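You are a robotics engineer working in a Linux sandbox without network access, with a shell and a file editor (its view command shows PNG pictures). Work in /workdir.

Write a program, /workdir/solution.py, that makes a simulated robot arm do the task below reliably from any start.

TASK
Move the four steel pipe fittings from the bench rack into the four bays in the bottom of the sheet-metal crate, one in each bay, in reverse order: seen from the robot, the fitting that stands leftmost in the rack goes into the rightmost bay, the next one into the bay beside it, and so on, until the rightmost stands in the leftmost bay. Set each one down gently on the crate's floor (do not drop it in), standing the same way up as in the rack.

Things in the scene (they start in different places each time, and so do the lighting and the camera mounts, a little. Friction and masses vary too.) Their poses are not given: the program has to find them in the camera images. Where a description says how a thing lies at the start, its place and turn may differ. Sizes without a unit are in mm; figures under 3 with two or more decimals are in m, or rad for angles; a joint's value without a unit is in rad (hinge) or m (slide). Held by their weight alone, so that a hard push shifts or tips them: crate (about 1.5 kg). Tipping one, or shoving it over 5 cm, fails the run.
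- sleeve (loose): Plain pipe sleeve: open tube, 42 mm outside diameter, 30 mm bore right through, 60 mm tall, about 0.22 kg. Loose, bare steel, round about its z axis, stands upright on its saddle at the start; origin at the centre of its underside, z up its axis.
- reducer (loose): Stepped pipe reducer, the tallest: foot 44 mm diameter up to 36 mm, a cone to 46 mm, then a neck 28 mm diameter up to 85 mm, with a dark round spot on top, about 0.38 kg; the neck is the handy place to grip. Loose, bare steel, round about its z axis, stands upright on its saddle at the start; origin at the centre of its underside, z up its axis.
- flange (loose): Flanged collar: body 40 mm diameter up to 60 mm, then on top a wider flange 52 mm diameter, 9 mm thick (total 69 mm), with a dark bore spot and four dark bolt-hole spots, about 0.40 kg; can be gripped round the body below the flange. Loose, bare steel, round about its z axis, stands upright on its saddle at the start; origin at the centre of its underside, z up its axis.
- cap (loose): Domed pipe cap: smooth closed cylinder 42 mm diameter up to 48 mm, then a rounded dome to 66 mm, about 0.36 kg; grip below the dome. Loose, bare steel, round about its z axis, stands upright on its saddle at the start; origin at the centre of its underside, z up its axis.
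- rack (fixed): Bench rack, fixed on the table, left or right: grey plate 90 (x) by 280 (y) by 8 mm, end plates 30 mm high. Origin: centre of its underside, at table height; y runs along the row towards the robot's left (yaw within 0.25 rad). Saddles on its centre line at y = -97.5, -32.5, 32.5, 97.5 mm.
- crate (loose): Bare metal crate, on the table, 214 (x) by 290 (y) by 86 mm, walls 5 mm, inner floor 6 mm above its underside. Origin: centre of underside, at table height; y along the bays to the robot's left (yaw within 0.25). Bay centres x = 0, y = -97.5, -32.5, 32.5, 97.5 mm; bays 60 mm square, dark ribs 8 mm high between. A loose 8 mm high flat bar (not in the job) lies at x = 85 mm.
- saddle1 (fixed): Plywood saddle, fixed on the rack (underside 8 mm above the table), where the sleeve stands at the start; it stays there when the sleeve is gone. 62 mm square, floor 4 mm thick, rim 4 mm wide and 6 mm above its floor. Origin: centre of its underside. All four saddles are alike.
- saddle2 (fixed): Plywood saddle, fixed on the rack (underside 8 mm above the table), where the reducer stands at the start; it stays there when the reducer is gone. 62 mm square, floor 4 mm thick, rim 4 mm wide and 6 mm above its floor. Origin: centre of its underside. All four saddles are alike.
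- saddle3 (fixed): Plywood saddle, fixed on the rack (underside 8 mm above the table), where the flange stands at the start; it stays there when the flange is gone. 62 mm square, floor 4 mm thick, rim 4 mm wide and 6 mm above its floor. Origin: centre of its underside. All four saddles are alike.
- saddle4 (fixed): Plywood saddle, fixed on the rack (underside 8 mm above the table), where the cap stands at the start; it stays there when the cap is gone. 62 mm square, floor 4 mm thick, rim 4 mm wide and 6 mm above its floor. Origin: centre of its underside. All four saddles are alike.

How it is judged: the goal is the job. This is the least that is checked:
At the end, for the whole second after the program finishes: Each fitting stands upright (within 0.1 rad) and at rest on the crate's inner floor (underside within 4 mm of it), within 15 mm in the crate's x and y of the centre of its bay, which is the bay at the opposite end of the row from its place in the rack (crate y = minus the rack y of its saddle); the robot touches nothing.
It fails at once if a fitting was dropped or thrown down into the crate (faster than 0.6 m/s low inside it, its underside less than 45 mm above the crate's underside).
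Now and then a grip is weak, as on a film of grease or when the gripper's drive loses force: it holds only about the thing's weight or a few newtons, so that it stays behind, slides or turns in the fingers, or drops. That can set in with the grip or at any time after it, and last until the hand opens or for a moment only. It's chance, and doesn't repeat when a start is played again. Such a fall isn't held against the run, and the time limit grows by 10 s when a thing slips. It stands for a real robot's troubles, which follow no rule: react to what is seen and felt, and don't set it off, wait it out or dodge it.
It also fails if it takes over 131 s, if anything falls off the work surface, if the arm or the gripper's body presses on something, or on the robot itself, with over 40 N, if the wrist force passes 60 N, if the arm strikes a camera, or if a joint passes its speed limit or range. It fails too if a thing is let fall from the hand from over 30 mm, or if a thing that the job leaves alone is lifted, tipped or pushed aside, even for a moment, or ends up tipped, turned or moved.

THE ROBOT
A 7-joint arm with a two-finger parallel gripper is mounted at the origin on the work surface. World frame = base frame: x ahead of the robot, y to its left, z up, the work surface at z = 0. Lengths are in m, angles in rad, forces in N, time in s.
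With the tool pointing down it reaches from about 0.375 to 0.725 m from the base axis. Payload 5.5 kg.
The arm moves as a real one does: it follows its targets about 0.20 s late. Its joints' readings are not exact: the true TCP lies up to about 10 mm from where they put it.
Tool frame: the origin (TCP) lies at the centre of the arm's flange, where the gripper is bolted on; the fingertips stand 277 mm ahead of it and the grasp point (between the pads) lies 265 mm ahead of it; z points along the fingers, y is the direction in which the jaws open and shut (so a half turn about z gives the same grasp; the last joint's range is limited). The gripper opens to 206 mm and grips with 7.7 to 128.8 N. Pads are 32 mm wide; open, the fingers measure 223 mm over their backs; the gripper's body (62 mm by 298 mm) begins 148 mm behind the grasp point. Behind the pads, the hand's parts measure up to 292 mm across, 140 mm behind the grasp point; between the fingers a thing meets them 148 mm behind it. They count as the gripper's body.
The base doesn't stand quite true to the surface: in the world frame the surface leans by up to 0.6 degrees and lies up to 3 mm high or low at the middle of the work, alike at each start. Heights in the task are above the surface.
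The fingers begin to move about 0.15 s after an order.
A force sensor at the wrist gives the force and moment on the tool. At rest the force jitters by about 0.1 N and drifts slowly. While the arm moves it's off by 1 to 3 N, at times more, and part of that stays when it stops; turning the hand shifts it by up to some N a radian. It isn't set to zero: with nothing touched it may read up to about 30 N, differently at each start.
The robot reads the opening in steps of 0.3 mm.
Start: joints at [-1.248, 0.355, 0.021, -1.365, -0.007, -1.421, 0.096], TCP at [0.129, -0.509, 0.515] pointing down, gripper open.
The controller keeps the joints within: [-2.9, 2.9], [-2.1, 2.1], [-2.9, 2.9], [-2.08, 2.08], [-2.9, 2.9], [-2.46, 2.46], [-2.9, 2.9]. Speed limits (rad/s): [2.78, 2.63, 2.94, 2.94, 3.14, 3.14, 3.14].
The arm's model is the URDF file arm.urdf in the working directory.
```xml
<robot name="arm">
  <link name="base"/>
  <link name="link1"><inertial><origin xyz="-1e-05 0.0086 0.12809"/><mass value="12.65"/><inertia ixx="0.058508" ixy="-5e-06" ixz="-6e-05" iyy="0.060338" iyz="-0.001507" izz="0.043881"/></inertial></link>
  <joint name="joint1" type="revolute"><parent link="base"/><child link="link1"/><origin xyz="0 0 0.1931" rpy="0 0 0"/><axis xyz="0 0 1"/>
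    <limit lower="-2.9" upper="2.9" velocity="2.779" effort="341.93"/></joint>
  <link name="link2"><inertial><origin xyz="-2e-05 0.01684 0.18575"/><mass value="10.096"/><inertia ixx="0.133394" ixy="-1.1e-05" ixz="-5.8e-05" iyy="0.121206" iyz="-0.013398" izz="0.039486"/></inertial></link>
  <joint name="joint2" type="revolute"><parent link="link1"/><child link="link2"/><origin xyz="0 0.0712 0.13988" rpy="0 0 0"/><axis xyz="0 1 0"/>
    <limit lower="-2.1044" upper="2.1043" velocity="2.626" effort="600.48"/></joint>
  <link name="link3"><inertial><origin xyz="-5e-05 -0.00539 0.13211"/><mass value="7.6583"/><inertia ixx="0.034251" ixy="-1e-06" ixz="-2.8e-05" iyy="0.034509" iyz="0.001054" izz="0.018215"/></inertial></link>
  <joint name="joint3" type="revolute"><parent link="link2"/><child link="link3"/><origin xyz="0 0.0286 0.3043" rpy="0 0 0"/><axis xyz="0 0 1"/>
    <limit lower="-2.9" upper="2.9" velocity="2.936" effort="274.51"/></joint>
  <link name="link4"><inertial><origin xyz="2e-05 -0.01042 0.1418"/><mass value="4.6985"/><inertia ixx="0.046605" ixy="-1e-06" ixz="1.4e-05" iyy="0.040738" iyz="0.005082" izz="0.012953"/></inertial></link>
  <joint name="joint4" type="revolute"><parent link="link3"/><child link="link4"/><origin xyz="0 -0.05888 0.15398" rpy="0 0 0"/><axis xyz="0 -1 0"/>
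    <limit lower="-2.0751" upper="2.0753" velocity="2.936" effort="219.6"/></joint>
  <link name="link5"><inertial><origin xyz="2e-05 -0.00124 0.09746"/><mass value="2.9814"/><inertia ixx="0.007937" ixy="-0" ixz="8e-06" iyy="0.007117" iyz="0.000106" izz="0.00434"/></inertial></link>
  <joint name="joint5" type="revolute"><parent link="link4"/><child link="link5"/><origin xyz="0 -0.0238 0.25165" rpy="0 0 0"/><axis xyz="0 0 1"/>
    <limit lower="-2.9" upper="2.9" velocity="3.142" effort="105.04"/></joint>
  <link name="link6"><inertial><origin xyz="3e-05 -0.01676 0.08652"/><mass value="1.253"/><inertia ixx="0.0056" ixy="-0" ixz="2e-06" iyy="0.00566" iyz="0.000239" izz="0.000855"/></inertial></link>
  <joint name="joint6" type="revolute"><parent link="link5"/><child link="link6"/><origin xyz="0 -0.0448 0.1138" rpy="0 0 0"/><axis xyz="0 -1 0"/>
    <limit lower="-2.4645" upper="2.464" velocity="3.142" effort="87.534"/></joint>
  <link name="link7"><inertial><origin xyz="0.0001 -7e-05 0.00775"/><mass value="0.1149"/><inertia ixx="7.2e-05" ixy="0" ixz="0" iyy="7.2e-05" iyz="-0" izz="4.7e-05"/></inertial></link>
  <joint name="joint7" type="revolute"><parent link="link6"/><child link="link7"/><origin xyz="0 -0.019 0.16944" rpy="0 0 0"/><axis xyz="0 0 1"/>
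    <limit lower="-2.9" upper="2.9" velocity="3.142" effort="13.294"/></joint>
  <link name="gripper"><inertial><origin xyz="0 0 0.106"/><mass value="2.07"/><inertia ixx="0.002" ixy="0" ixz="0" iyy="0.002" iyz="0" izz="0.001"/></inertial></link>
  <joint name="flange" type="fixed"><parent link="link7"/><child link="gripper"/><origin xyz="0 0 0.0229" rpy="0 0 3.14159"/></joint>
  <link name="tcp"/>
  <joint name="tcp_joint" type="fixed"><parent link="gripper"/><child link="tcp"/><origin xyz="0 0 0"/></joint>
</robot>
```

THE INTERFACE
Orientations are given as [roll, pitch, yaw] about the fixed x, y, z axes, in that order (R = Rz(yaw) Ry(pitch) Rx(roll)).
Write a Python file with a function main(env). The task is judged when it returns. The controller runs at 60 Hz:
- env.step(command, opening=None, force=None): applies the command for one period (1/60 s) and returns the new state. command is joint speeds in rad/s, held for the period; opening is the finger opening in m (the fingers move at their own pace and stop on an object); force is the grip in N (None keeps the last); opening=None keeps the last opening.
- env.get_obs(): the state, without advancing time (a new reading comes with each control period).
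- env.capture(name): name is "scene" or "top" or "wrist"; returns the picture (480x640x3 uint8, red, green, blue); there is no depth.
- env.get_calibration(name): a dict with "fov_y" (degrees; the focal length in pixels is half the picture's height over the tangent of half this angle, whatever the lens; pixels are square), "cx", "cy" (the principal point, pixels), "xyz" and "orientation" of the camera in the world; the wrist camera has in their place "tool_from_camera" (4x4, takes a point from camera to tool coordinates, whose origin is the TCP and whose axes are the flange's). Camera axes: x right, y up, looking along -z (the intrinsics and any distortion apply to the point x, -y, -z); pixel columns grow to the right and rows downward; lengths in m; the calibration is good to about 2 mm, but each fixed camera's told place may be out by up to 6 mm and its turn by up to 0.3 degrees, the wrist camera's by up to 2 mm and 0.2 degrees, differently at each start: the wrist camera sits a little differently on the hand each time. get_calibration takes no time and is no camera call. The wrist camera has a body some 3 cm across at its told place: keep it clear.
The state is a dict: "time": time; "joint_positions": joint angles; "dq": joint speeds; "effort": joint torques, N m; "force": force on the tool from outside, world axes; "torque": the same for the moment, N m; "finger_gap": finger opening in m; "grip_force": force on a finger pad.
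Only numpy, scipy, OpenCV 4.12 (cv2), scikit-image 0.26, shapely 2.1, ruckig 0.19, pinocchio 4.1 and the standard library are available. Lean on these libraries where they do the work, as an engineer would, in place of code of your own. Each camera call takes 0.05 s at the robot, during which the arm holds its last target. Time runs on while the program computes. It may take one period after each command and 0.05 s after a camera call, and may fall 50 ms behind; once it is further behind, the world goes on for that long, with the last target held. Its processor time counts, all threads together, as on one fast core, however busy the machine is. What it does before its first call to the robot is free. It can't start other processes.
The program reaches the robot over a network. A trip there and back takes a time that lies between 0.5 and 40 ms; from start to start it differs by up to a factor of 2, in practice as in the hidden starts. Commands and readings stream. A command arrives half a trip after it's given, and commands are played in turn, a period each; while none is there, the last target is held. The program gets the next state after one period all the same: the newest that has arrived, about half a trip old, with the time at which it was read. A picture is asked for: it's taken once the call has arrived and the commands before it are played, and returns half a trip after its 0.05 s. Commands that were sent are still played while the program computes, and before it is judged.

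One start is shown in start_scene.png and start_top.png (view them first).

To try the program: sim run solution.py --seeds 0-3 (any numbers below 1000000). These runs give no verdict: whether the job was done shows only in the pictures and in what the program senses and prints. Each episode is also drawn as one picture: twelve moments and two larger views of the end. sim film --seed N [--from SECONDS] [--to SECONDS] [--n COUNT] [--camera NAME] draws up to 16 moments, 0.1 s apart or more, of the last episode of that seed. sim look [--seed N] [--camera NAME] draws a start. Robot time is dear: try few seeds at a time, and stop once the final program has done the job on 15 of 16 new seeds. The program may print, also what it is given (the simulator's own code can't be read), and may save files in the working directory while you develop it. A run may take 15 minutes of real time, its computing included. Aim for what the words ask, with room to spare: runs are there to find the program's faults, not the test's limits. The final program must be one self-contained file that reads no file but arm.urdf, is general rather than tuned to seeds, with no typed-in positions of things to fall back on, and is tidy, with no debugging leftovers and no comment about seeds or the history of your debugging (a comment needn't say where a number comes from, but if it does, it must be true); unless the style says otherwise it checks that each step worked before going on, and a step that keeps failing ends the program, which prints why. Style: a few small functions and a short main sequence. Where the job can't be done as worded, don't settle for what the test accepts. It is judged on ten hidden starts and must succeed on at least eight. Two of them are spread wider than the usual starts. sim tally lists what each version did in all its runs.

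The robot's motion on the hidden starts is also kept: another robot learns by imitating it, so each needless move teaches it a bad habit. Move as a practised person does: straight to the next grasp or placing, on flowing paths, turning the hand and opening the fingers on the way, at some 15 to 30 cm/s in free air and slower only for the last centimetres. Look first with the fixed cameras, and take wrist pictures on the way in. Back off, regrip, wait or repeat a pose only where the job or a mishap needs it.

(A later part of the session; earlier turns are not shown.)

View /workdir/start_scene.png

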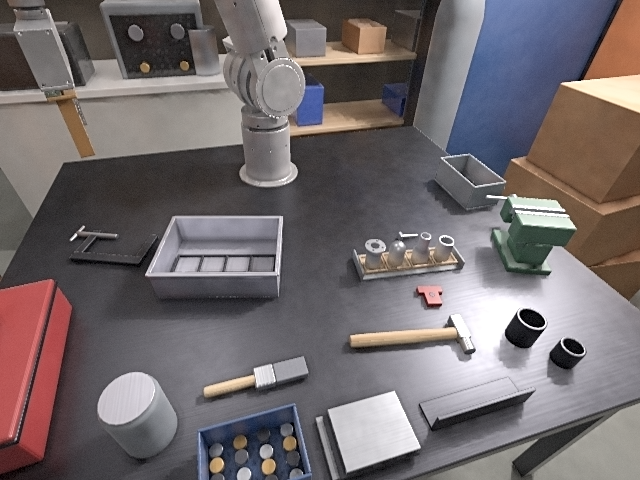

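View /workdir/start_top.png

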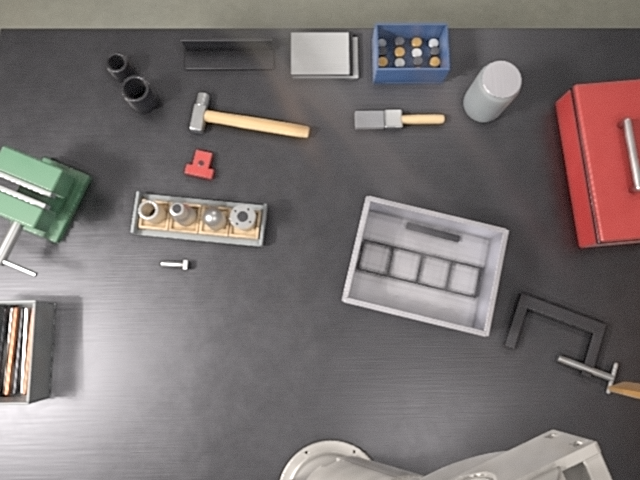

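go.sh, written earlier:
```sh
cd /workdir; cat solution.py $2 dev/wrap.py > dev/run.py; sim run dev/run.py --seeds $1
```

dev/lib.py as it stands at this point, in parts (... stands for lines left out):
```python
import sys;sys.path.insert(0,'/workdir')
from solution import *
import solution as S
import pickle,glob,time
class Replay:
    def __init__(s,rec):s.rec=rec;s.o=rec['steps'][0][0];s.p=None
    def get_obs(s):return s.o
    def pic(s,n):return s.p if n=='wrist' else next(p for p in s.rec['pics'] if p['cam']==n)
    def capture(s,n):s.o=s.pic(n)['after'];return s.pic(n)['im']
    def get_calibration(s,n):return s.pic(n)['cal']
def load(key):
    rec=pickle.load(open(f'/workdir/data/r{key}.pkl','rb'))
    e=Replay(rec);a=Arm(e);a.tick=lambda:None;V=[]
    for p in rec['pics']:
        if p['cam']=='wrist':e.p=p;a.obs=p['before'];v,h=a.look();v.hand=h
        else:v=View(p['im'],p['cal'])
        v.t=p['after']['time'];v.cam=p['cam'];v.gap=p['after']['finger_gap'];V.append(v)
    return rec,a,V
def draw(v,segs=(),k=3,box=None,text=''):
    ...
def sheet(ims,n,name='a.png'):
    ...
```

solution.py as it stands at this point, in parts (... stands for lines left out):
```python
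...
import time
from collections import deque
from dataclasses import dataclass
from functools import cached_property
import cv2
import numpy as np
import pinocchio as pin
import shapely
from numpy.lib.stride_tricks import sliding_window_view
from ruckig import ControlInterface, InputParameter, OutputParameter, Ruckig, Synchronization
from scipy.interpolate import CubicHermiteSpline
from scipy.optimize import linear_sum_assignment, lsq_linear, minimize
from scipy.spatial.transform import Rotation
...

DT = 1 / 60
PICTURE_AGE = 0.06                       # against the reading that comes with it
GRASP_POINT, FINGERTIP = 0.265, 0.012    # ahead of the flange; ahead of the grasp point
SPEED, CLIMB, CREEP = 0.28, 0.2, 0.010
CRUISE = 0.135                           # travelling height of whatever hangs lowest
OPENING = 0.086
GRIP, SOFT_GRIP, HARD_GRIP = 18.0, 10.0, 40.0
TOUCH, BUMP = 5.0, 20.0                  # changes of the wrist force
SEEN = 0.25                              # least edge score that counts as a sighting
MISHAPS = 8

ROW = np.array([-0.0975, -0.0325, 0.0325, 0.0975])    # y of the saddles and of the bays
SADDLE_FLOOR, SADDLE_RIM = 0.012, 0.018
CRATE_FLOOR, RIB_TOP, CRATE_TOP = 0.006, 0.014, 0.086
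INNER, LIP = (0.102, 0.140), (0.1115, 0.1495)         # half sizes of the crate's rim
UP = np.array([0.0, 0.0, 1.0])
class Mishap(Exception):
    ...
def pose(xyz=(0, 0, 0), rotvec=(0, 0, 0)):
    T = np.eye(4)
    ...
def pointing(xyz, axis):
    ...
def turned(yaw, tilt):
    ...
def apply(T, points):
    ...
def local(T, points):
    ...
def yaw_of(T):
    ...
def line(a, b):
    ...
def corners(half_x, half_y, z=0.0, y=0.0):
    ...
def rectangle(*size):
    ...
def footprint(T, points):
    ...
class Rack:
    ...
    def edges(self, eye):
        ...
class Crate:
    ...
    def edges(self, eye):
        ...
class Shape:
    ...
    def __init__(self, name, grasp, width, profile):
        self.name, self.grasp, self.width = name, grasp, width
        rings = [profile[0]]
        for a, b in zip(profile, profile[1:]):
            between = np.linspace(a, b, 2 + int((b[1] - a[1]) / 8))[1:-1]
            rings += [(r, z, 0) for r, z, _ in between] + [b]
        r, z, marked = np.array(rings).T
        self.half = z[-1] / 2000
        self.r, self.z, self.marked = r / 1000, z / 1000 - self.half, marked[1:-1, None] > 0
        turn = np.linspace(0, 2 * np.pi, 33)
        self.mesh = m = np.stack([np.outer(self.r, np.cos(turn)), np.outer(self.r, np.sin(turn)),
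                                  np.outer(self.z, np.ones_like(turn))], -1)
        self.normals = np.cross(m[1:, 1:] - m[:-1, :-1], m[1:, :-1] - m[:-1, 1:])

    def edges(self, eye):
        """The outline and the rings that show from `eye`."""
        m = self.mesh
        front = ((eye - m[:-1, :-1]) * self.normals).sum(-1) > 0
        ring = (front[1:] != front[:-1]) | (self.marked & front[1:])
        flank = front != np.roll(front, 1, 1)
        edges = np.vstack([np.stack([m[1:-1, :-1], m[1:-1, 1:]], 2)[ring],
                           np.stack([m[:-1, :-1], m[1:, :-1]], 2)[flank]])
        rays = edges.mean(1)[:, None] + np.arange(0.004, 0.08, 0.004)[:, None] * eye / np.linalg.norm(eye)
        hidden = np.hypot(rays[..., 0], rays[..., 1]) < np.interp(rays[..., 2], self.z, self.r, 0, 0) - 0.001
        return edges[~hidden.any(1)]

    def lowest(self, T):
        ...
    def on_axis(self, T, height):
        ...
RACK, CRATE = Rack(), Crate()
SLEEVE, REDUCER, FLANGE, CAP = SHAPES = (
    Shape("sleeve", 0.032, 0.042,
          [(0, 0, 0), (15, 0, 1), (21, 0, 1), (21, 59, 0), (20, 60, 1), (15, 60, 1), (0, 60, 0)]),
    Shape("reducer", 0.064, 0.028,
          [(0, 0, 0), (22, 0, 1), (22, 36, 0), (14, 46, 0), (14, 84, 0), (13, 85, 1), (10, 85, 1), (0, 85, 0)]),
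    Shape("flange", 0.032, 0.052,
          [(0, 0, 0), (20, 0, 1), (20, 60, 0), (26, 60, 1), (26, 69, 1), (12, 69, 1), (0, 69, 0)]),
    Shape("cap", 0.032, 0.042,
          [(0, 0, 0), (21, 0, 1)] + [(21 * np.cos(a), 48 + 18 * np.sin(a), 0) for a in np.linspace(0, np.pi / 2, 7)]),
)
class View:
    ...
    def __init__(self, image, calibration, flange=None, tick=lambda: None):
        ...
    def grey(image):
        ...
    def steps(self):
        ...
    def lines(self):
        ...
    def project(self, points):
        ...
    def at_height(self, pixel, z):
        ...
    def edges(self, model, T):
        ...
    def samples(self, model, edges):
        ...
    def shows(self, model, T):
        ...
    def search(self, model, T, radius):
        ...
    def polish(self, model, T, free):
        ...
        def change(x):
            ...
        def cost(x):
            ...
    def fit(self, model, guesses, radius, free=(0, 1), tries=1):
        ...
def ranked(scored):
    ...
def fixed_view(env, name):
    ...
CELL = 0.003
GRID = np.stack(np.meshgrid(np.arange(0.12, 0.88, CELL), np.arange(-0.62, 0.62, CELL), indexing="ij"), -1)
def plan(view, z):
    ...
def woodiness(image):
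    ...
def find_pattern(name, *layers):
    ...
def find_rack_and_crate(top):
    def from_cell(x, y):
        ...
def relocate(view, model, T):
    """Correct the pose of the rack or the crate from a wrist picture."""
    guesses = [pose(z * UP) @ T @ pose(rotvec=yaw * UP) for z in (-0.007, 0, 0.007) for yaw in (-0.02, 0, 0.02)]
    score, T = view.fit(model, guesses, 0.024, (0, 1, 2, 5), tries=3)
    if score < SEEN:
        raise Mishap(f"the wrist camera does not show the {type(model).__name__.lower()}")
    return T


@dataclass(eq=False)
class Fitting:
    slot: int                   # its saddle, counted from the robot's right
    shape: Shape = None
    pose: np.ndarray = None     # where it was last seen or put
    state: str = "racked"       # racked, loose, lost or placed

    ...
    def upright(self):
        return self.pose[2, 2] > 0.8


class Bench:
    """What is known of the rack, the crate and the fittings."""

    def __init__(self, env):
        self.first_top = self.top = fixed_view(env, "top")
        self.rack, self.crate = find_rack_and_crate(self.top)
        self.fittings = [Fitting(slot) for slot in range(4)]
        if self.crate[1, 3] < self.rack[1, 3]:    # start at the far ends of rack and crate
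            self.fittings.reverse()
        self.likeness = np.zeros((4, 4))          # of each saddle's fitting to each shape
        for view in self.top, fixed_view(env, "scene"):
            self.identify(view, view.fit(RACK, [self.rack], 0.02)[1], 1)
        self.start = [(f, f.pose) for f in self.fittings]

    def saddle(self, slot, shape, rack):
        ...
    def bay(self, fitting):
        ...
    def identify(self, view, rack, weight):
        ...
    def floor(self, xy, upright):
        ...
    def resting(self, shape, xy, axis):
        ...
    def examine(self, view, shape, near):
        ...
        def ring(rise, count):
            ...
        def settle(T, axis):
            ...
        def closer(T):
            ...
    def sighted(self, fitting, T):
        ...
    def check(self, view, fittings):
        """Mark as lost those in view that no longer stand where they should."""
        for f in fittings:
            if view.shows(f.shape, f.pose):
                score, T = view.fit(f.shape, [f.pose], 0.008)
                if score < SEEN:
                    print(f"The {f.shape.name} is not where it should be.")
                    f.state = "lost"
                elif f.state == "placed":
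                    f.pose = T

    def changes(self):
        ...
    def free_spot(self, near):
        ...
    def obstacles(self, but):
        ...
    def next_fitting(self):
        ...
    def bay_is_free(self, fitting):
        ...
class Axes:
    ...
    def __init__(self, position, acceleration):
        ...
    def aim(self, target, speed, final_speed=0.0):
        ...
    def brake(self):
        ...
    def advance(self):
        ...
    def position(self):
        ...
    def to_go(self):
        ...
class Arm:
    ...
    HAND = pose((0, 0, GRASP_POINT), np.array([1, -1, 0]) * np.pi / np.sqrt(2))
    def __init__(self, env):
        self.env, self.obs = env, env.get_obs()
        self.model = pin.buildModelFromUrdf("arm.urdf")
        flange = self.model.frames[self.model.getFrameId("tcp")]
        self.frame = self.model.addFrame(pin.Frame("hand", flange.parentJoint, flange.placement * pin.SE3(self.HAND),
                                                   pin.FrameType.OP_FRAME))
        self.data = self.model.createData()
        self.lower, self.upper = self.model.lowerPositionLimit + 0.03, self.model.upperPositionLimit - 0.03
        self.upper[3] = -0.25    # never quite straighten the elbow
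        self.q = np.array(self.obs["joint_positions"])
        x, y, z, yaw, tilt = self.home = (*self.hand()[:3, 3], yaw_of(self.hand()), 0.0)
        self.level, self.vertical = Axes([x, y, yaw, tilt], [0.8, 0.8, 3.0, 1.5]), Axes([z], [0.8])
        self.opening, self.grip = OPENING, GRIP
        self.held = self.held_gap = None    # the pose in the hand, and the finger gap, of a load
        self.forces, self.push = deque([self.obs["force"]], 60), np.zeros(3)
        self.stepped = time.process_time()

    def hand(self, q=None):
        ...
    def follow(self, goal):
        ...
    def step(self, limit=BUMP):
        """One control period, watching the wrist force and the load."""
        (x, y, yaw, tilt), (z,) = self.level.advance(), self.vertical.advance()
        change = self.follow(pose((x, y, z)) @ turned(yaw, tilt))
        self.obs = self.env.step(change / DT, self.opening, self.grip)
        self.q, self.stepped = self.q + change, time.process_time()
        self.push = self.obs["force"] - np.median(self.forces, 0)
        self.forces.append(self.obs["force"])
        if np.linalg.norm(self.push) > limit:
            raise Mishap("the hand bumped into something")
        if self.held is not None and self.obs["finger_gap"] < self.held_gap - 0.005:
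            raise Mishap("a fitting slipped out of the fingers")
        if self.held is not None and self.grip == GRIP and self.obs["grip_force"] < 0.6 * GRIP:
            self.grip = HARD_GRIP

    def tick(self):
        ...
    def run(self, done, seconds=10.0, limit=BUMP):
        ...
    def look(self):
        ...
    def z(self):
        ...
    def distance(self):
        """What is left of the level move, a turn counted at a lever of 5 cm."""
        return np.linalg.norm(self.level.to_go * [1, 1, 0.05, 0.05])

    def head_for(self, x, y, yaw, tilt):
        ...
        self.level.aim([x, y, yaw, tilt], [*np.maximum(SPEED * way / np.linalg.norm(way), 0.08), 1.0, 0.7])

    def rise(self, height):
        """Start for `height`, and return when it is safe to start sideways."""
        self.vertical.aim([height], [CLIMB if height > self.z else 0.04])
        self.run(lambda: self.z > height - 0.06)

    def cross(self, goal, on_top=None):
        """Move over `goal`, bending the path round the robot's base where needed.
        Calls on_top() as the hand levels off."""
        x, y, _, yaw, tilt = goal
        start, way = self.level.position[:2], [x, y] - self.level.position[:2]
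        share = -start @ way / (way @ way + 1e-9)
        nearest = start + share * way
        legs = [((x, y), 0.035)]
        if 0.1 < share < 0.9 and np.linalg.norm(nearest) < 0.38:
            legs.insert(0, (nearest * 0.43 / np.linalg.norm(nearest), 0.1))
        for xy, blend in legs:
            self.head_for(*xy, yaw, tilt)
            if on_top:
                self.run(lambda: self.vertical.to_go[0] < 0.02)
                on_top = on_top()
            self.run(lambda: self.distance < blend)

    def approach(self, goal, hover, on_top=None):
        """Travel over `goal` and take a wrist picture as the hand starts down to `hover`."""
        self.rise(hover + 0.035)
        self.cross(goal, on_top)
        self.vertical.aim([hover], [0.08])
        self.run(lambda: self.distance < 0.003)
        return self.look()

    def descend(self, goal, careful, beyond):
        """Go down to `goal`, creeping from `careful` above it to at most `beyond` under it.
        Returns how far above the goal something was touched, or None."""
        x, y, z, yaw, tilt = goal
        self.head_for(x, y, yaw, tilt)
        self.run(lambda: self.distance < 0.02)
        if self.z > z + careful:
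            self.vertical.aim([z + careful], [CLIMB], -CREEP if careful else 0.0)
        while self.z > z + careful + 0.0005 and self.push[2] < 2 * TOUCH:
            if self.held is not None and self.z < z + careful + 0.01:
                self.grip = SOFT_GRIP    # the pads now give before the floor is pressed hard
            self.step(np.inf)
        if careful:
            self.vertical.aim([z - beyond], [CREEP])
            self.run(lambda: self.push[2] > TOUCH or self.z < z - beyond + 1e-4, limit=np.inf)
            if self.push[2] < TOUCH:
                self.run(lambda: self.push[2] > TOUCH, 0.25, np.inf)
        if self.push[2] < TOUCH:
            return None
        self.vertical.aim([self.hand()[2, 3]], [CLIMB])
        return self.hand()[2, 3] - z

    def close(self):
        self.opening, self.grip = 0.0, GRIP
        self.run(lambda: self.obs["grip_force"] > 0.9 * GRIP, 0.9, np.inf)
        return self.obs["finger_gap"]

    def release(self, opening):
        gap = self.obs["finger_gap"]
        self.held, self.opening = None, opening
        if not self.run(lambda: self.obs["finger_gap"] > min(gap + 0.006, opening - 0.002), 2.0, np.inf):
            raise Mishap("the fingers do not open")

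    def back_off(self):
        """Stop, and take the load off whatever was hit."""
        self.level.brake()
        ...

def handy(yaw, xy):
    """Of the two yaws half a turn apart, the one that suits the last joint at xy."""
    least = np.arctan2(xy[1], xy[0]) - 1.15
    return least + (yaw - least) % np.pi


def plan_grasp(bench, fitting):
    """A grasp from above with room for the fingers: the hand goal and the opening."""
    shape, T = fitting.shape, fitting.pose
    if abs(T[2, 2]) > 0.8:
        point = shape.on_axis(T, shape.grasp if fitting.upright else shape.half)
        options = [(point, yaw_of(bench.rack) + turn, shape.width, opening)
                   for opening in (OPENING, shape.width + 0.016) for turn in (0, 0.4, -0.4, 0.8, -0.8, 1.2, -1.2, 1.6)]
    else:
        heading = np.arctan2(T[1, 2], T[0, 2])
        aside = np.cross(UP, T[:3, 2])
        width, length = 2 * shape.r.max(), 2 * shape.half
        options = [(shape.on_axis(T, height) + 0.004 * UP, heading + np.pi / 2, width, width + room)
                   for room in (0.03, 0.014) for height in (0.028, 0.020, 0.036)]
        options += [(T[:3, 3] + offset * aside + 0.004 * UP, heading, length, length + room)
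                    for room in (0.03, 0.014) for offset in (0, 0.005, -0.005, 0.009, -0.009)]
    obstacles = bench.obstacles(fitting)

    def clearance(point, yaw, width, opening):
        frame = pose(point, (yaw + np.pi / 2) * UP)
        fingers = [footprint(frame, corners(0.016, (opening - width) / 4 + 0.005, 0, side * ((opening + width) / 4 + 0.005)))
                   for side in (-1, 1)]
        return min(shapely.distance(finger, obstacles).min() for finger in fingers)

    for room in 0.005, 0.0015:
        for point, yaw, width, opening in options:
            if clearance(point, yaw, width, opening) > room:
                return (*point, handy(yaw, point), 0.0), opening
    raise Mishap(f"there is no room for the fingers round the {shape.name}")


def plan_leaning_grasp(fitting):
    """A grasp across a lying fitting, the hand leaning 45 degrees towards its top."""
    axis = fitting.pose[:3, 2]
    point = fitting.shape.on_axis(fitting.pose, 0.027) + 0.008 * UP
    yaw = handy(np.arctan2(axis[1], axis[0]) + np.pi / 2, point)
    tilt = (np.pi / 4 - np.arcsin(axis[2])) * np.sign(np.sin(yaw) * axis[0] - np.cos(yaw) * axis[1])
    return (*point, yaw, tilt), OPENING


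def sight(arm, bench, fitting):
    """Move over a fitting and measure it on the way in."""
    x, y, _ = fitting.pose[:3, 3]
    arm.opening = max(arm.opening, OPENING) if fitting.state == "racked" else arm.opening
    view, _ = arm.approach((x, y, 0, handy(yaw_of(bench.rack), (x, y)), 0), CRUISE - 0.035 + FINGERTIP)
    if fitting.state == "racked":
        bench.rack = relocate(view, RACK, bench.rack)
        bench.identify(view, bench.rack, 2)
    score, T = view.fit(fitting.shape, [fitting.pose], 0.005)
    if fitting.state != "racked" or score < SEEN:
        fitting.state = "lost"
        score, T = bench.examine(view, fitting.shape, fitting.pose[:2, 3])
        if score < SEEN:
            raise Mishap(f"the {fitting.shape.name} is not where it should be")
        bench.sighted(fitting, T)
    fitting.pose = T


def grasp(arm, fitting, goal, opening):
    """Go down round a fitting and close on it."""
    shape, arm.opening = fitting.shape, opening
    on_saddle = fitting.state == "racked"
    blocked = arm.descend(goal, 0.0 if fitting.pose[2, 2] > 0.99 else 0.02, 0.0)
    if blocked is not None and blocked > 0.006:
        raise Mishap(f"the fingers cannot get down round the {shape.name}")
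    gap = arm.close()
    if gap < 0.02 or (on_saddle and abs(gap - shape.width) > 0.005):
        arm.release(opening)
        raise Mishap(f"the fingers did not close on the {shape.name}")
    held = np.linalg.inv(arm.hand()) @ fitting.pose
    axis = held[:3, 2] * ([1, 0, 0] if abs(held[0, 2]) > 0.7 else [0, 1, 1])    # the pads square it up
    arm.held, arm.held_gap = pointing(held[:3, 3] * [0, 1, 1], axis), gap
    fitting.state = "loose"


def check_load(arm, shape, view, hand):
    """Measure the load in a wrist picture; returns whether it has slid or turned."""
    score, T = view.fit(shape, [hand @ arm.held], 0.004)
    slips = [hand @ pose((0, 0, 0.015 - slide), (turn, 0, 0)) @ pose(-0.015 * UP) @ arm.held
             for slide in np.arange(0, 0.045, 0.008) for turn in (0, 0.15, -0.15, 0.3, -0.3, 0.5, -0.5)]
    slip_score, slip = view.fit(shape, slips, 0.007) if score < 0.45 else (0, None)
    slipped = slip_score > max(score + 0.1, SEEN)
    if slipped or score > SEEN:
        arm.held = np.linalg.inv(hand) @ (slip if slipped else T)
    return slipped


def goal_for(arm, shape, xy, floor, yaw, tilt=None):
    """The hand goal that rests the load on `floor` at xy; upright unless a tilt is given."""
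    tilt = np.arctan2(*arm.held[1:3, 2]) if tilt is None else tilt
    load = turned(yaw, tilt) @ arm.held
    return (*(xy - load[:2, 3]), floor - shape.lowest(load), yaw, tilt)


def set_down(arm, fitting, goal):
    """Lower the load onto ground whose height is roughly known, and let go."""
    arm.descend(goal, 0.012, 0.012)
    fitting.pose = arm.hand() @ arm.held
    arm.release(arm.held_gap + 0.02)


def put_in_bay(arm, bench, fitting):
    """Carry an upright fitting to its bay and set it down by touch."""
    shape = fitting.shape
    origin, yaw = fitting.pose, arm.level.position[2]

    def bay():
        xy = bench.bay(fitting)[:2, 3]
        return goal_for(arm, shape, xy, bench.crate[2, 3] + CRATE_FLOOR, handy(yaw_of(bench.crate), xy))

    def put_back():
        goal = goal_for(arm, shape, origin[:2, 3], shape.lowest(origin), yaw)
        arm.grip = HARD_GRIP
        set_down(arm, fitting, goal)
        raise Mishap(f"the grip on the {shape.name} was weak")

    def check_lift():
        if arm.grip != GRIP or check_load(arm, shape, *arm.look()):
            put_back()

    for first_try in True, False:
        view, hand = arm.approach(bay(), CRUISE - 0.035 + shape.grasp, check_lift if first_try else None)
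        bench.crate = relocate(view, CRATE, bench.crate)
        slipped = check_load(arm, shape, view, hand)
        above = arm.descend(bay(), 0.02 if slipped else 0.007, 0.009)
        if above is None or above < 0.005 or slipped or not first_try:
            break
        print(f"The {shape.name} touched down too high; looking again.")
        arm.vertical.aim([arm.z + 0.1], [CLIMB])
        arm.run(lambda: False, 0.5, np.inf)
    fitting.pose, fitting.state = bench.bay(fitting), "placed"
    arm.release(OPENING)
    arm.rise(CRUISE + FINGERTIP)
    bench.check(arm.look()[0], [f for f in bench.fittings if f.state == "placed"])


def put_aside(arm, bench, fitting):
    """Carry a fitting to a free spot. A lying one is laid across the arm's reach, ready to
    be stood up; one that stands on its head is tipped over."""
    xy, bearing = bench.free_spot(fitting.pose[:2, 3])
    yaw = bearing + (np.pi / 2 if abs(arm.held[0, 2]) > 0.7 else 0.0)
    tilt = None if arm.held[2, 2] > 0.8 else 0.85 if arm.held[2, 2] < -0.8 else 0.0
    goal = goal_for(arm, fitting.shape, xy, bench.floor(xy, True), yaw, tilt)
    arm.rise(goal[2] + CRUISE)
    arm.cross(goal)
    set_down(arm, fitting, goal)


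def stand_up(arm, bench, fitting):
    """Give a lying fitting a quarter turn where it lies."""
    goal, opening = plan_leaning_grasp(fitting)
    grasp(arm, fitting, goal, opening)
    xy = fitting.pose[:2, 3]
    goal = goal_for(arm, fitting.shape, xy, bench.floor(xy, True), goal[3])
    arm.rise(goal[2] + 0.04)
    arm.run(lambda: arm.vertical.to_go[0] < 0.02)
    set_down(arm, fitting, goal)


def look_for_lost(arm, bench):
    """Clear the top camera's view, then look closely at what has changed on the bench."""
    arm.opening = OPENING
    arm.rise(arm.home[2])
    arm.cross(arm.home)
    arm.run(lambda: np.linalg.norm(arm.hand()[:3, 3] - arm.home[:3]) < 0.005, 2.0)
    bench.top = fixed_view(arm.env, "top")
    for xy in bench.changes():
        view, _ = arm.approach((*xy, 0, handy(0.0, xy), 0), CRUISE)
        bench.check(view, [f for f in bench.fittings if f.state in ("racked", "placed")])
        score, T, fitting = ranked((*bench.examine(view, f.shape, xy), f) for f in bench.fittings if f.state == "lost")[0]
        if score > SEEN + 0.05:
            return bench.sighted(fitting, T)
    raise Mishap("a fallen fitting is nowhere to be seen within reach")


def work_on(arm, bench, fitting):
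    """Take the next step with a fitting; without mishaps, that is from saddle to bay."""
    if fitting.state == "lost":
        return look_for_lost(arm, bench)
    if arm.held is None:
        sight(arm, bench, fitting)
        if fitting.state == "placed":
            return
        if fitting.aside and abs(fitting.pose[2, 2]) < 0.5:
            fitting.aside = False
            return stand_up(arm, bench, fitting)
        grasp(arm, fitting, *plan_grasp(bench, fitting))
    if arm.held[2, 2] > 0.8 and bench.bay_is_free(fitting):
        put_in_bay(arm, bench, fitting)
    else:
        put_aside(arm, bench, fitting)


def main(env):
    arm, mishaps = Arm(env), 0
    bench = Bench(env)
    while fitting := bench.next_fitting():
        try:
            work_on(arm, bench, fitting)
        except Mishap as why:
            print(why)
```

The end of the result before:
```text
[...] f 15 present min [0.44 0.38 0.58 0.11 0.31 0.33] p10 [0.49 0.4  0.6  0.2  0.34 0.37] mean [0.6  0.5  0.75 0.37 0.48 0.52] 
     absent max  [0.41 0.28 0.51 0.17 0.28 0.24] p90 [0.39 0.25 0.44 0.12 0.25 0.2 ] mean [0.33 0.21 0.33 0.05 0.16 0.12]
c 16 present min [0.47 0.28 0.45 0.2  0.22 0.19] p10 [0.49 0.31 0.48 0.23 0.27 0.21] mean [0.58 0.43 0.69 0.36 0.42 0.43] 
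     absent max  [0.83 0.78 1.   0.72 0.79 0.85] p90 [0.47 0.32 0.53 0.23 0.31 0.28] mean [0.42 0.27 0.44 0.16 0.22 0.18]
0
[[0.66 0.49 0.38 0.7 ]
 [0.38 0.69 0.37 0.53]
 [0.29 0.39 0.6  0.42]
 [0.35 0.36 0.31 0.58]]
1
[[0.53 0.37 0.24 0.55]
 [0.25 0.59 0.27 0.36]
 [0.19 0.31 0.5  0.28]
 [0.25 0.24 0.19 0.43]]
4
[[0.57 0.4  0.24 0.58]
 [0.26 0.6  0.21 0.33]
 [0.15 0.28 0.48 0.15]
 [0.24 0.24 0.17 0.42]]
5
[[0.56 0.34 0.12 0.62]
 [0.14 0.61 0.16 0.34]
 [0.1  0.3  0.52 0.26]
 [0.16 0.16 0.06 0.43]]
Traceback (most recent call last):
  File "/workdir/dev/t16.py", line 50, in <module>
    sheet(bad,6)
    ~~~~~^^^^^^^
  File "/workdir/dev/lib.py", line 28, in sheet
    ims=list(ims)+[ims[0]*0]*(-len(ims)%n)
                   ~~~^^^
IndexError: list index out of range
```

```bash
cd /workdir; python3 - <<'E'
s=open('solution.py').read()
def rep(a,b):
    global s
    assert s.count(a)==1,(s.count(a),a)
    s=s.replace(a,b)
rep("GRIP, SOFT_GRIP, HARD_GRIP = 18.0, 10.0, 40.0\n","GRIP, HARD_GRIP = 13.0, 40.0             # with GRIP the pads give before anything is pressed hard\n")
rep("        turn = np.linspace(0, 2 * np.pi, 33)\n","        self.ringed = marked[z == z[-1]].any()\n        self.seen = SEEN + 0.1 * self.ringed\n        turn = np.linspace(0, 2 * np.pi, 33)\n")
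rep("        rays = edges.mean(1)","""        if self.ringed and eye[2] > 1.5 * np.hypot(*eye[:2]):    # from above, the foot mirrors the floor
            edges = edges[edges[:, 0, 2] > 0]
        rays = edges.mean(1)""")
rep("""    state: str = "racked"       # racked, loose, lost or placed
""","""    state: str = "racked"       # racked, loose (to be looked at closely), lost or placed
    laid_out: bool = False      # put on a free spot, to be stood up
""")
rep("        self.start = [(f, f.pose) for f in self.fittings]\n","")
rep('''Mark as lost those in view that no longer stand where they should.''','''Mark as loose those in view that no longer seem to stand where they should.''')
rep('''                score, T = view.fit(f.shape, [f.pose], 0.008)
                if score < SEEN:
                    print(f"The {f.shape.name} is not where it should be.")
                    f.state = "lost"
                elif f.state == "placed":
                    f.pose = T
''','''                if view.fit(f.shape, [f.pose], 0.009)[0] < f.shape.seen:
                    print(f"The {f.shape.name} is not where it should be.")
                    f.state = "loose"
''')
rep("        for f in fittings:\n            if view.shows(f.shape, f.pose):\n                if view.fit(f.shape, [f.pose], 0.009)[0] < f.shape.seen:\n                    print(f\"The {f.shape.name} is not where it should be.\")\n                    f.state = \"loose\"\n",
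"        for f in fittings:\n            if view.shows(f.shape, f.pose) and view.fit(f.shape, [f.pose], 0.009)[0] < f.shape.seen:\n                print(f\"The {f.shape.name} is not where it should be.\")\n                f.state = \"loose\"\n")
rep("self.opening, self.grip = OPENING, GRIP\n","self.opening, self.grip, self.weak = OPENING, GRIP, False\n")
rep('''        if self.held is not None and self.obs["finger_gap"] < self.held_gap - 0.005:
            raise Mishap("a fitting slipped out of the fingers")
        if self.held is not None and self.grip == GRIP and self.obs["grip_force"] < 0.6 * GRIP:
            self.grip = HARD_GRIP
''','''        if self.dropped:
            raise Mishap("it slipped out of the fingers")
        if self.held is not None and not self.weak and self.obs["grip_force"] < 0.7 * GRIP:
            self.weak, self.grip = True, HARD_GRIP

    @property
    def dropped(self):
        return self.held is not None and self.obs["finger_gap"] < self.held_gap - 0.005
''')
rep('''a turn counted at a lever of 5 cm."""
        return np.linalg.norm(self.level.to_go * [1, 1, 0.05, 0.05])''','''a turn counted at a lever of 0.3 m."""
        return np.linalg.norm(self.level.to_go * [1, 1, 0.3, 0.3])''')
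a=s.index("    def cross(self");b=s.index("    def descend(")
s=s[:a]+'''    def cross(self, goal):
        """Move until nearly over `goal`, bending the path round the robot's base if need be."""
        x, y, _, yaw, tilt = goal
        start, way = self.level.position[:2], [x, y] - self.level.position[:2]
        share = -start @ way / (way @ way + 1e-9)
        nearest = start + share * way
        if 0.1 < share < 0.9 and np.linalg.norm(nearest) < 0.38:
            self.head_for(*nearest * 0.43 / np.linalg.norm(nearest), yaw, tilt)
            self.run(lambda: self.distance < 0.1)
        self.head_for(x, y, yaw, tilt)
        self.run(lambda: self.distance < 0.035)

    def approach(self, goal, height):
        """Travel over `goal` at `height`, and take a wrist picture as the hand starts down."""
        self.rise(height)
        self.cross(goal)
        self.vertical.aim([height - 0.033], [0.08])
        self.run(lambda: self.distance < 0.003)
        return self.look()

'''+s[b:]
rep('''            if self.held is not None and self.z < z + careful + 0.01:
                self.grip = SOFT_GRIP    # the pads now give before the floor is pressed hard
''','''            if self.z < z + careful + 0.02:
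                self.grip = GRIP
''')
rep("self.opening, self.grip = 0.0, GRIP","self.opening, self.grip, self.weak = 0.0, GRIP, False")
rep('''    def release(self, opening):
        gap = self.obs["finger_gap"]
        self.held, self.opening = None, opening
        if not self.run(lambda: self.obs["finger_gap"] > min(gap + 0.006, opening - 0.002), 2.0, np.inf):''','''    def release(self, opening=OPENING):
        gap = self.obs["finger_gap"]
        self.held, self.opening = None, max(opening, gap + 0.014)
        if not self.run(lambda: self.obs["finger_gap"] > gap + 0.006, 2.0, np.inf):''')
a=s.index("def sight(")
s=s[:a]+'''def sight(arm, bench, fitting):
    """Move over a fitting and measure it on the way in."""
    x, y, _ = fitting.pose[:3, 3]
    height = CRUISE + FINGERTIP + (0.0 if fitting.state == "racked" else 0.02)
    arm.rise(height)
    arm.opening = OPENING
    view, _ = arm.approach((x, y, 0, handy(yaw_of(bench.rack), (x, y)), 0), height)
    if fitting.state == "racked":
        bench.rack = relocate(view, RACK, bench.rack)
        bench.identify(view, bench.rack, 2)
        score, T = view.fit(fitting.shape, [fitting.pose], 0.006)
        if score > fitting.shape.seen:
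            if fitting.shape.ringed:    # the plain cap is better told by its saddle
                fitting.pose = T
            return
    score, T = bench.examine(view, fitting.shape, fitting.pose[:2, 3])
    if score < SEEN + 0.1:
        fitting.state = "lost"
        raise Mishap("it is not where it should be")
    bench.sighted(fitting, T)


def pick(arm, bench, fitting, goal, opening, lift):
    """Grip a fitting and start to lift it. A grip that feels weak is given up at once."""
    shape, arm.opening = fitting.shape, opening
    blocked = arm.descend(goal, 0.0 if fitting.pose[2, 2] > 0.99 else 0.02, 0.0)
    if blocked is not None and blocked > 0.006:
        raise Mishap("the fingers cannot get down round it")
    gap = arm.close()
    if gap < 0.02:
        arm.release(opening)
        fitting.state = "lost"
        raise Mishap("the fingers closed on nothing")
    if fitting.state == "racked" and abs(gap - shape.width) > 0.005:
        arm.release(opening)
        bench.likeness[fitting.slot, SHAPES.index(shape)] -= 3
        raise Mishap("it is not as wide as it should be")
    held = np.linalg.inv(arm.hand()) @ fitting.pose
    axis = held[:3, 2] * ([1, 0, 0] if abs(held[0, 2]) > 0.7 else [0, 1, 1])    # the pads square it up
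    arm.held, arm.held_gap = pointing(held[:3, 3] * [0, 1, 1], axis), gap
    arm.vertical.aim([goal[2] + lift], [CLIMB])
    arm.run(lambda: arm.weak or arm.vertical.to_go[0] < min(0.06, lift / 2))
    if arm.weak:
        arm.grip = GRIP
        arm.descend(goal, 0.005, 0.0)
        arm.release(opening)
        raise Mishap("the grip was weak")


def check_load(arm, shape, view, hand):
    """Measure the load in a wrist picture; returns whether it has slid down in the fingers."""
    score, T = view.fit(shape, [hand @ arm.held], 0.007)
    slid_score, slid = view.fit(shape, [hand @ pose(-d * UP) @ arm.held for d in np.arange(0.016, 0.05, 0.006)], 0.003)
    slipped = slid_score > max(score + 0.06, shape.seen)
    if slipped or score > shape.seen:
        arm.held = np.linalg.inv(hand) @ (slid if slipped else T)
    return slipped


def goal_for(arm, shape, xy, floor, yaw, tilt=None):
    """The hand goal that rests the load on `floor` at xy; upright unless a tilt is given."""
    tilt = np.arctan2(*arm.held[1:3, 2]) if tilt is None else tilt
    load = turned(yaw, tilt) @ arm.held
    return (*(xy - load[:2, 3]), floor - shape.lowest(load), yaw, tilt)


def set_down(arm, fitting, goal):
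    """Lower the load onto the bench, whose height is only roughly known, and let go."""
    arm.descend(goal, 0.012, 0.015)
    fitting.pose, fitting.state = arm.hand() @ arm.held, "loose"
    arm.release()


def put_in_bay(arm, bench, fitting):
    """Carry an upright fitting to its bay, set it down by touch and see that it stands."""
    def goal():
        xy = bench.bay(fitting)[:2, 3]
        return goal_for(arm, fitting.shape, xy, bench.crate[2, 3] + CRATE_FLOOR, handy(yaw_of(bench.crate), xy))

    for last_try in False, True:
        view, hand = arm.approach(goal(), goal()[2] + CRUISE - CRATE_FLOOR)
        bench.crate = relocate(view, CRATE, bench.crate)
        doubt = 0.008 * check_load(arm, fitting.shape, view, hand)
        above = arm.descend(goal(), 0.007 + doubt, 0.009 + doubt)
        if above is None or above < 0.005 + doubt or last_try:
            break
        print(f"The {fitting.shape.name} touched down too high; looking again.")
        arm.back_off()
    fitting.pose, fitting.state = bench.bay(fitting), "placed"
    arm.release()
    arm.rise(CRUISE + FINGERTIP)
    bench.check(arm.look()[0], [f for f in bench.fittings if f.state == "placed"])


def put_aside(arm, bench, fitting):
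    """Carry a fitting to a free spot. A lying one is laid across the arm's reach, ready to
    be stood up; one that stands on its head is tipped over."""
    xy, bearing = bench.free_spot(fitting.pose[:2, 3])
    yaw = bearing + (np.pi / 2 if abs(arm.held[0, 2]) > 0.7 else 0.0)
    tilt = None if arm.held[2, 2] > 0.8 else 0.85 if arm.held[2, 2] < -0.8 else 0.0
    goal = goal_for(arm, fitting.shape, xy, bench.floor(xy, True), yaw, tilt)
    arm.rise(goal[2] + CRUISE)
    arm.cross(goal)
    set_down(arm, fitting, goal)
    fitting.laid_out = True


def stand_up(arm, bench, fitting):
    """Give a lying fitting a quarter turn where it lies."""
    goal = plan_leaning_grasp(fitting)
    pick(arm, bench, fitting, goal, OPENING, 0.04)
    xy, fitting.laid_out = fitting.pose[:2, 3], False
    set_down(arm, fitting, goal_for(arm, fitting.shape, xy, bench.floor(xy, True), goal[3]))


def look_for_lost(arm, bench):
    """Clear the top camera's view, then look closely at what has changed on the bench."""
    arm.rise(arm.home[2])
    arm.opening = OPENING
    arm.cross(arm.home)
    arm.run(lambda: np.linalg.norm(arm.hand()[:3, 3] - arm.home[:3]) < 0.005, 2.0)
    bench.top = fixed_view(arm.env, "top")
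    for xy in bench.changes():
        view, _ = arm.approach((*xy, 0, handy(0.0, xy), 0), CRUISE + 0.04)
        bench.check(view, [f for f in bench.fittings if f.state in ("racked", "placed")])
        lost = [f for f in bench.fittings if f.state == "lost"]
        score, T, fitting = ranked((*bench.examine(view, f.shape, xy), f) for f in lost)[0]
        if score > SEEN + 0.1:
            bench.sighted(fitting, T)
            return fitting
    raise Mishap("it is nowhere to be seen within reach")


def work_on(arm, bench, fitting):
    """Take the next step with a fitting; without mishaps, that is from saddle to bay."""
    if fitting.state == "lost":
        fitting = look_for_lost(arm, bench)
    elif arm.held is None:
        sight(arm, bench, fitting)
    if fitting.state == "placed":
        return
    if arm.held is None:
        if fitting.ready_to_turn:
            return stand_up(arm, bench, fitting)
        pick(arm, bench, fitting, *plan_grasp(bench, fitting), CRUISE - SADDLE_FLOOR + 0.005)
    if arm.held[2, 2] > 0.8 and bench.bay_is_free(fitting):
        put_in_bay(arm, bench, fitting)
    else:
        put_aside(arm, bench, fitting)


def take_stock(arm, bench, fitting):
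    """After a mishap, stop; and if the load is gone, note where it is likely to be."""
    if arm.dropped:
        hand, way = arm.hand()[:3, 3], np.array(arm.level.state.current_velocity[:2])
        arm.held, arm.opening = None, OPENING
        left_behind = (np.linalg.norm(hand[:2] - fitting.pose[:2, 3]) < 0.02
                       and hand[2] < fitting.pose[2, 3] + fitting.shape.half + 0.035)
        if not left_behind and np.linalg.norm(way) < 0.05:
            fitting.pose, fitting.state = bench.resting(fitting.shape, hand[:2], UP), "loose"
        elif not left_behind:
            fitting.pose, fitting.state = bench.resting(fitting.shape, hand[:2], (*way, 0)), "lost"
            fitting.laid_out = False
    arm.back_off()


def main(env):
    arm, mishaps = Arm(env), 0
    try:
        bench = Bench(env)
    except Mishap as why:
        return print(f"Cannot start: {why}.")
    fitting = bench.next_fitting()
    while fitting and mishaps < MISHAPS:
        try:
            work_on(arm, bench, fitting)
        except Mishap as why:
            print(f"Trouble with the {fitting.shape.name} at {arm.obs['time']:.1f} s: {why}.")
            take_stock(arm, bench, fitting)
            mishaps += 1
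        if arm.held is None:
            fitting = bench.next_fitting()
    arm.run(lambda: False, 0.5, np.inf)
    print(f"Giving up: too much trouble with the {fitting.shape.name}." if fitting else "All four stand in their bays.")
'''
rep("    return (*point, yaw, tilt), OPENING\n","    return (*point, yaw, tilt)\n")
rep('''        return self.pose[2, 2] > 0.8

''','''        return self.pose[2, 2] > 0.8

    @property
    def ready_to_turn(self):
        """Lies on a free spot, across the arm's reach."""
        outward = self.pose[:2, 3] / np.linalg.norm(self.pose[:2, 3])
        return self.laid_out and abs(self.pose[2, 2]) < 0.5 and abs(self.pose[:2, 2] @ outward) < 0.5

''')
open('solution.py','w').write(s)
E
cat > dev/wrap.py <<'E'

_main = main
def main(env):
    import pickle, traceback, zlib
    rec = dict(steps=[], pics=[], ev=[])
    key = zlib.crc32(np.round(env.get_calibration('top')['xyz'], 4).tobytes()) % 10000
    print('rec', key)
    out = open(f'data/s{key}.pkl', 'wb'); n = [0]
    def now(): return rec['steps'][-1][0]['time'] if rec['steps'] else 0
    def flush():
        pickle.dump(('steps', rec['steps'][n[0]:]), out); n[0] = len(rec['steps']); out.flush()
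    class Env:
        def get_obs(s): return env.get_obs()
        def get_calibration(s, n): return env.get_calibration(n)
        def capture(s, n):
            o0 = env.get_obs(); im = env.capture(n)
            pickle.dump(('pics', [dict(cam=n, im=im, before=o0, after=env.get_obs(), cal=env.get_calibration(n))]), out)
            return im
        def step(s, c, opening=None, force=None):
            if 'FAULT' in globals(): opening, force = FAULT(rec, opening, force)
            o = env.step(c, opening, force); rec['steps'].append((o, np.array(c), opening))
            if len(rec['steps']) % 10 == 0: flush()
            return o
    mm = lambda x: np.round(np.asarray(x) * 1e3, 1)
    def spy(owner, name, show):
        f = owner[name] if isinstance(owner, dict) else getattr(owner, name)
        def g(*a, **k):
            r = f(*a, **k); t = show(r, *a)
            if t: print(f'  {now():.1f} {name}: {t}')
            return r
        owner.__setitem__(name, g) if isinstance(owner, dict) else setattr(owner, name, g)
    G = globals()
    spy(Arm, 'descend', lambda r, a, goal, c, b: c and f'{None if r is None else mm(r)} xyerr {mm(a.hand()[:2,3]-goal[:2])}')
    spy(G, 'check_load', lambda r, a, s, v, h: f'{s.name} {r} {mm(a.held[:3,3])} gap {mm(a.held_gap)}')
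    def ex(r, b, v, s, near):
        pickle.dump(('ev', [(now(), s.name, r[1], near, r[0])]), out)
        return f'{s.name} {r[0]:.2f} {mm(r[1][:3,3])} axis {np.round(r[1][:3,2],2)} near {mm(near)}'
    spy(Bench, 'examine', ex)
    spy(Bench, 'changes', lambda r, b: str(mm(r)))
    spy(Bench, 'free_spot', lambda r, b, n: f'{mm(r[0])}')
    spy(G, 'plan_grasp', lambda r, b, f: f.state != 'racked' and f'{np.round(r[0],3)} {r[1]:.3f}')
    def chk(r, b, v, fs):
        t, v.tick = v.tick, lambda: None
        f = fs[-1] if fs else None
        near = min(fs, key=lambda f: np.linalg.norm(f.pose[:2, 3] - v.flange[:2, 3])) if fs else None
        if near:
            sc, T = v.fit(near.shape, [near.pose], .009); v.tick = t
            return f'{near.shape.name} {sc:.2f} {mm(local(near.pose, T[:3,3])[:2])}'
    spy(Bench, 'check', chk)
    try:
        _main(Env())
    except Exception:
        print(traceback.format_exc())
    finally:
        flush()
E
python3 - <<'E'
s=open('/workdir/dev/lib.py').read()
s=s.replace("    rec=pickle.load(open(f'/workdir/data/r{key}.pkl','rb'))\n","""    if isinstance(key,int):rec=pickle.load(open(f'/workdir/data/r{key}.pkl','rb'))
    else:
        rec=dict(steps=[],pics=[],ev=[]);f=open(f'/workdir/data/s{key}.pkl','rb')
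        try:
            while True:k,x=pickle.load(f);rec[k]+=x
        except (EOFError,pickle.UnpicklingError):pass
""")
open('/workdir/dev/lib.py','w').write(s)
E
cat > dev/t18.py <<'E'
from lib import *
np.set_printoptions(precision=3,suppress=True,linewidth=200)
rec,a,V=load(2233)
class Ideal:
    def __init__(s):s.q=rec['steps'][0][0]['joint_positions'].copy();s.mx=0;s.lo=s.q.copy();s.hi=s.q.copy();s.n=0
    def get_obs(s):return dict(joint_positions=s.q.copy(),force=np.zeros(3),finger_gap=.08,grip_force=0,time=s.n/60)
    def step(s,c,*a):s.q=s.q+c*DT;s.mx=max(s.mx,abs(c).max());s.n+=1;s.lo=np.minimum(s.lo,s.q);s.hi=np.maximum(s.hi,s.q);return s.get_obs()
def go(arm,g):
    arm.rise(.15);arm.cross(g);arm.descend(g,0,0);arm.run(lambda:False,.5);H=arm.hand();G=pose(g[:3])@turned(*g[3:])
    print(np.array(g),'err',(H-G)[:3,3]*1e3,round(np.linalg.norm(pin.log3(H[:3,:3]@G[:3,:3].T)),3),arm.q,round(arm.env.mx,2));arm.env.mx=0
e=Ideal();arm=Arm(e);print(arm.home);t=time.time()
for g in[(.42,.45,.04,0,0),(.37,0,.04,0,0),(.39,0,.04,0,0),(.30,.1,.025,1,0),(.66,-.36,.04,0.2,0),(.78,0,.03,0,0),(.5,.3,.03,handy(-.7,(.5,.3)),0),(.5,.3,.03,-.6,0),(.5,-.3,.03,1.44,0)]:go(arm,g)
for r in(.41,.49):
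  for az in(-.9,.9):
    for dy in(-.5,0,.5):
      for tl in(.785,-.785):go(arm,(r*np.cos(az),r*np.sin(az),.03,az+dy,tl))
go(arm,(.5,0,.04,0,0));print(e.lo,e.hi,(time.time()-t)/e.n)
E
python3 dev/t18.py
```

```text
(np.float64(0.12925100563284486), np.float64(-0.5084807880660032), np.float64(0.2500165520827285), np.float64(0.24881873435757162), 0.0)
[0.42 0.45 0.04 0.   0.  ] err [0. 0. 0.] 0.0 [ 0.867  0.695  0.049 -1.407 -0.037 -1.04   2.494] 0.86
[0.37 0.   0.04 0.   0.  ] err [0. 0. 0.] 0.0 [ 0.395  0.386 -0.334 -2.045  0.185 -0.738  1.517] 1.03
[0.39 0.   0.04 0.   0.  ] err [ 0. -0.  0.] 0.0 [ 0.244  0.359 -0.154 -2.045  0.08  -0.743  1.612] 0.59
[0.3   0.1   0.025 1.    0.   ] err [0.001 0.    0.   ] 0.0 [ 1.09   0.633 -0.877 -2.045  0.696 -0.789  0.359] 1.37
[ 0.66 -0.36  0.04  0.2   0.  ] err [ 0. -0.  0.] 0.0 [-0.434  1.03  -0.009 -0.741  0.008 -1.371  0.93 ] 1.41
[0.78 0.   0.03 0.   0.  ] err [0. 0. 0.] 0.0 [ 0.049  1.123  0.042 -0.561 -0.038 -1.458  1.643] 1.8
[0.5   0.3   0.03  2.442 0.   ] err [0. 0. 0.] 0.0 [ 0.603  0.652  0.028 -1.527 -0.021 -0.963 -0.234] 1.05
[ 0.5   0.3   0.03 -0.6   0.  ] err [0. 0. 0.] 0.0 [ 0.66   0.677 -0.065 -1.494  0.049 -0.972  2.753] 0.99
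[ 0.5  -0.3   0.03  1.44  0.  ] err [ 0. -0.  0.] 0.0 [-0.475  0.653  0.024 -1.525 -0.018 -0.964 -0.316] 1.5
[ 0.255 -0.321  0.03  -1.4    0.785] err [-0. -0.  0.] 0.0 [-1.629  0.645 -0.079 -2.045  0.978 -1.027  0.496] 0.82
[ 0.255 -0.321  0.03  -1.4   -0.785] err [ 0. -0.  0.] 0.0 [-0.386  0.92   0.03  -1.482 -0.392 -1.464  2.803] 1.41
[ 0.255 -0.321  0.03  -0.9    0.785] err [-0. -0.  0.] 0.0 [-1.519  0.767  0.024 -1.691  0.642 -1.263  0.587] 1.42
[ 0.255 -0.321  0.03  -0.9   -0.785] err [ 0. -0.  0.] 0.0 [-0.173  0.77   0.01  -1.893 -0.618 -1.152  2.763] 1.19
[ 0.255 -0.321  0.03  -0.4    0.785] err [ 0. -0.  0.] 0.0 [-1.321  0.919  0.036 -1.344  0.433 -1.538  0.516] 1.44
[ 0.255 -0.321  0.03  -0.4   -0.785] err [ 0.001 -0.    -0.   ] 0.0 [ 0.615  1.173 -0.867 -2.045  0.161 -0.511  1.836] 1.8
[0.255 0.321 0.03  0.4   0.785] err [0. 0. 0.] 0.0 [ 0.171  0.645 -0.079 -2.045  0.978 -1.027  0.496] 1.19
[ 0.255  0.321  0.03   0.4   -0.785] err [0. 0. 0.] 0.0 [ 1.414  0.92   0.03  -1.482 -0.392 -1.464  2.803] 1.41
[0.255 0.321 0.03  0.9   0.785] err [ 0. -0.  0.] 0.0 [ 0.281  0.767  0.023 -1.691  0.642 -1.263  0.587] 1.42
[ 0.255  0.321  0.03   0.9   -0.785] err [0. 0. 0.] 0.0 [ 1.627  0.77   0.01  -1.893 -0.618 -1.152  2.763] 1.19
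[0.255 0.321 0.03  1.4   0.785] err [0. 0. 0.] 0.0 [ 0.479  0.919  0.036 -1.344  0.433 -1.538  0.516] 1.44
[ 0.255  0.321  0.03   1.4   -0.785] err [-0.     0.001 -0.   ] 0.0 [ 2.415  1.173 -0.867 -2.045  0.161 -0.511  1.836] 1.8
[ 0.305 -0.384  0.03  -1.4    0.785] err [-0.    -0.001  0.   ] 0.0 [-1.422  0.735 -0.203 -1.847  1.07  -1.11   0.609] 1.8
[ 0.305 -0.384  0.03  -1.4   -0.785] err [ 0. -0.  0.] 0.0 [-0.431  1.056  0.008 -1.176 -0.414 -1.599  2.685] 1.22
[ 0.305 -0.384  0.03  -0.9    0.785] err [ 0. -0.  0.] 0.0 [-1.451  0.848  0.04  -1.477  0.653 -1.33   0.721] 1.2
[ 0.305 -0.384  0.03  -0.9   -0.785] err [ 0. -0.  0.] 0.0 [-0.242  0.866 -0.025 -1.671 -0.631 -1.213  2.622] 0.97
[ 0.305 -0.384  0.03  -0.4    0.785] err [ 0. -0.  0.] 0.0 [-1.281  1.045  0.051 -1.04   0.45  -1.679  0.632] 1.23
[ 0.305 -0.384  0.03  -0.4   -0.785] err [ 0.001 -0.     0.   ] 0.0 [ 0.252  0.913 -0.538 -2.045 -0.645 -0.581  2.424] 1.3
[0.305 0.384 0.03  0.4   0.785] err [ 0. -0.  0.] 0.0 [ 0.206  0.666  0.048 -1.911  0.952 -0.981  0.696] 1.19
[ 0.305  0.384  0.03   0.4   -0.785] err [0. 0. 0.] 0.0 [ 1.367  1.054  0.013 -1.178 -0.418 -1.6    2.688] 1.21
[0.305 0.384 0.03  0.9   0.785] err [0. 0. 0.] 0.0 [ 0.349  0.848  0.04  -1.477  0.653 -1.33   0.721] 1.2
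[ 0.305  0.384  0.03   0.9   -0.785] err [0. 0. 0.] 0.0 [ 1.558  0.866 -0.025 -1.671 -0.631 -1.213  2.622] 0.97
[0.305 0.384 0.03  1.4   0.785] err [0. 0. 0.] 0.0 [ 0.519  1.045  0.051 -1.04   0.45  -1.679  0.632] 1.23
[ 0.305  0.384  0.03   1.4   -0.785] err [-0.     0.001  0.   ] 0.0 [ 2.052  0.913 -0.538 -2.045 -0.645 -0.581  2.424] 1.3
[0.5  0.   0.04 0.   0.  ] err [ 0. -0.  0.] 0.0 [ 0.129  0.515 -0.05  -1.761  0.032 -0.867  1.635] 1.24
[-1.629  0.051 -1.528 -2.045 -0.783 -1.86  -0.319] [ 2.45   1.173  0.283 -0.25   1.463 -0.511  2.813] 0.0007445929030586052
```

```bash
cd /workdir; python3 - <<'E'
s=open('solution.py').read()
s=s.replace("        self.upper[3] = -0.25    # never quite straighten the elbow\n","        self.lower[2], self.upper[2], self.upper[3] = -0.9, 0.9, -0.25    # keep the elbow up and bent\n")
open('solution.py','w').write(s)
E
bash dev/go.sh 2-3
```

```text
seed 2: ran (5.53 s, 0.11 s of it while the program computed)
  peaks (forces smoothed over 0.04 s; joint_speed as a share of its limit): {'wrist_N': 2.32, 'joint_speed': 0.2}
  printed:
    rec 4534
    Trouble with the cap at 1.9 s: the wrist camera does not show the rack.
    Trouble with the cap at 2.1 s: the wrist camera does not show the rack.
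    Trouble with the cap at 2.4 s: the wrist camera does not show the rack.
    Trouble with the cap at 2.6 s: the wrist camera does not show the rack.
    Trouble with the cap at 2.9 s: the wrist camera does not show the rack.
    Trouble with the cap at 3.2 s: the wrist camera does not show the rack.
    Trouble with the cap at 3.4 s: the wrist camera does not show the rack.
    Trouble with the cap at 3.7 s: the wrist camera does not show the rack.
    Giving up: too much trouble with the cap.
seed 3: ran (41.35 s, 0.17 s of it while the program computed)
  peaks (forces smoothed over 0.04 s; joint_speed as a share of its limit): {'wrist_N': 31.2, 'joint_speed': 0.27}
  printed:
    rec 3405
      8.7 check_load: flange True [  0.2   2.5 -14.7] gap 50.7
      12.0 descend: -7.9 xyerr [ 0.5 -0.3]
      12.8 check: flange 0.48 [ 0.7 -4.1]
      19.1 check_load: reducer False [ -0.5   3.  -22.4] gap 27.7
      21.1 descend: 0.0 xyerr [ 0.7 -0.3]
      21.7 check: reducer 0.60 [ 2.1 -0.2]
      27.3 check_load: cap False [-2.2 -4.7 -0.5] gap 41.4
      28.7 descend: 6.3 xyerr [1.8 0.6]
    The cap touched down too high; looking again.
      30.4 check_load: cap False [-2.9 -7.6 -0.5] gap 41.4
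      31.7 descend: 6.7 xyerr [ 1.5 -0.3]
      32.4 check: cap 0.40 [4.  5.1]
      36.9 check_load: sleeve False [-1.8  3.4 -3.5] gap 41.2
      38.7 descend: 0.1 xyerr [0.7 0. ]
      39.5 check: sleeve 0.61 [ 2.9 -0.8]
    All four stand in their bays.
seed 2 drawn, picture: /workdir/pics/film_16_2.png
seed 3 drawn, picture: /workdir/pics/film_16_3.png
2 run
```

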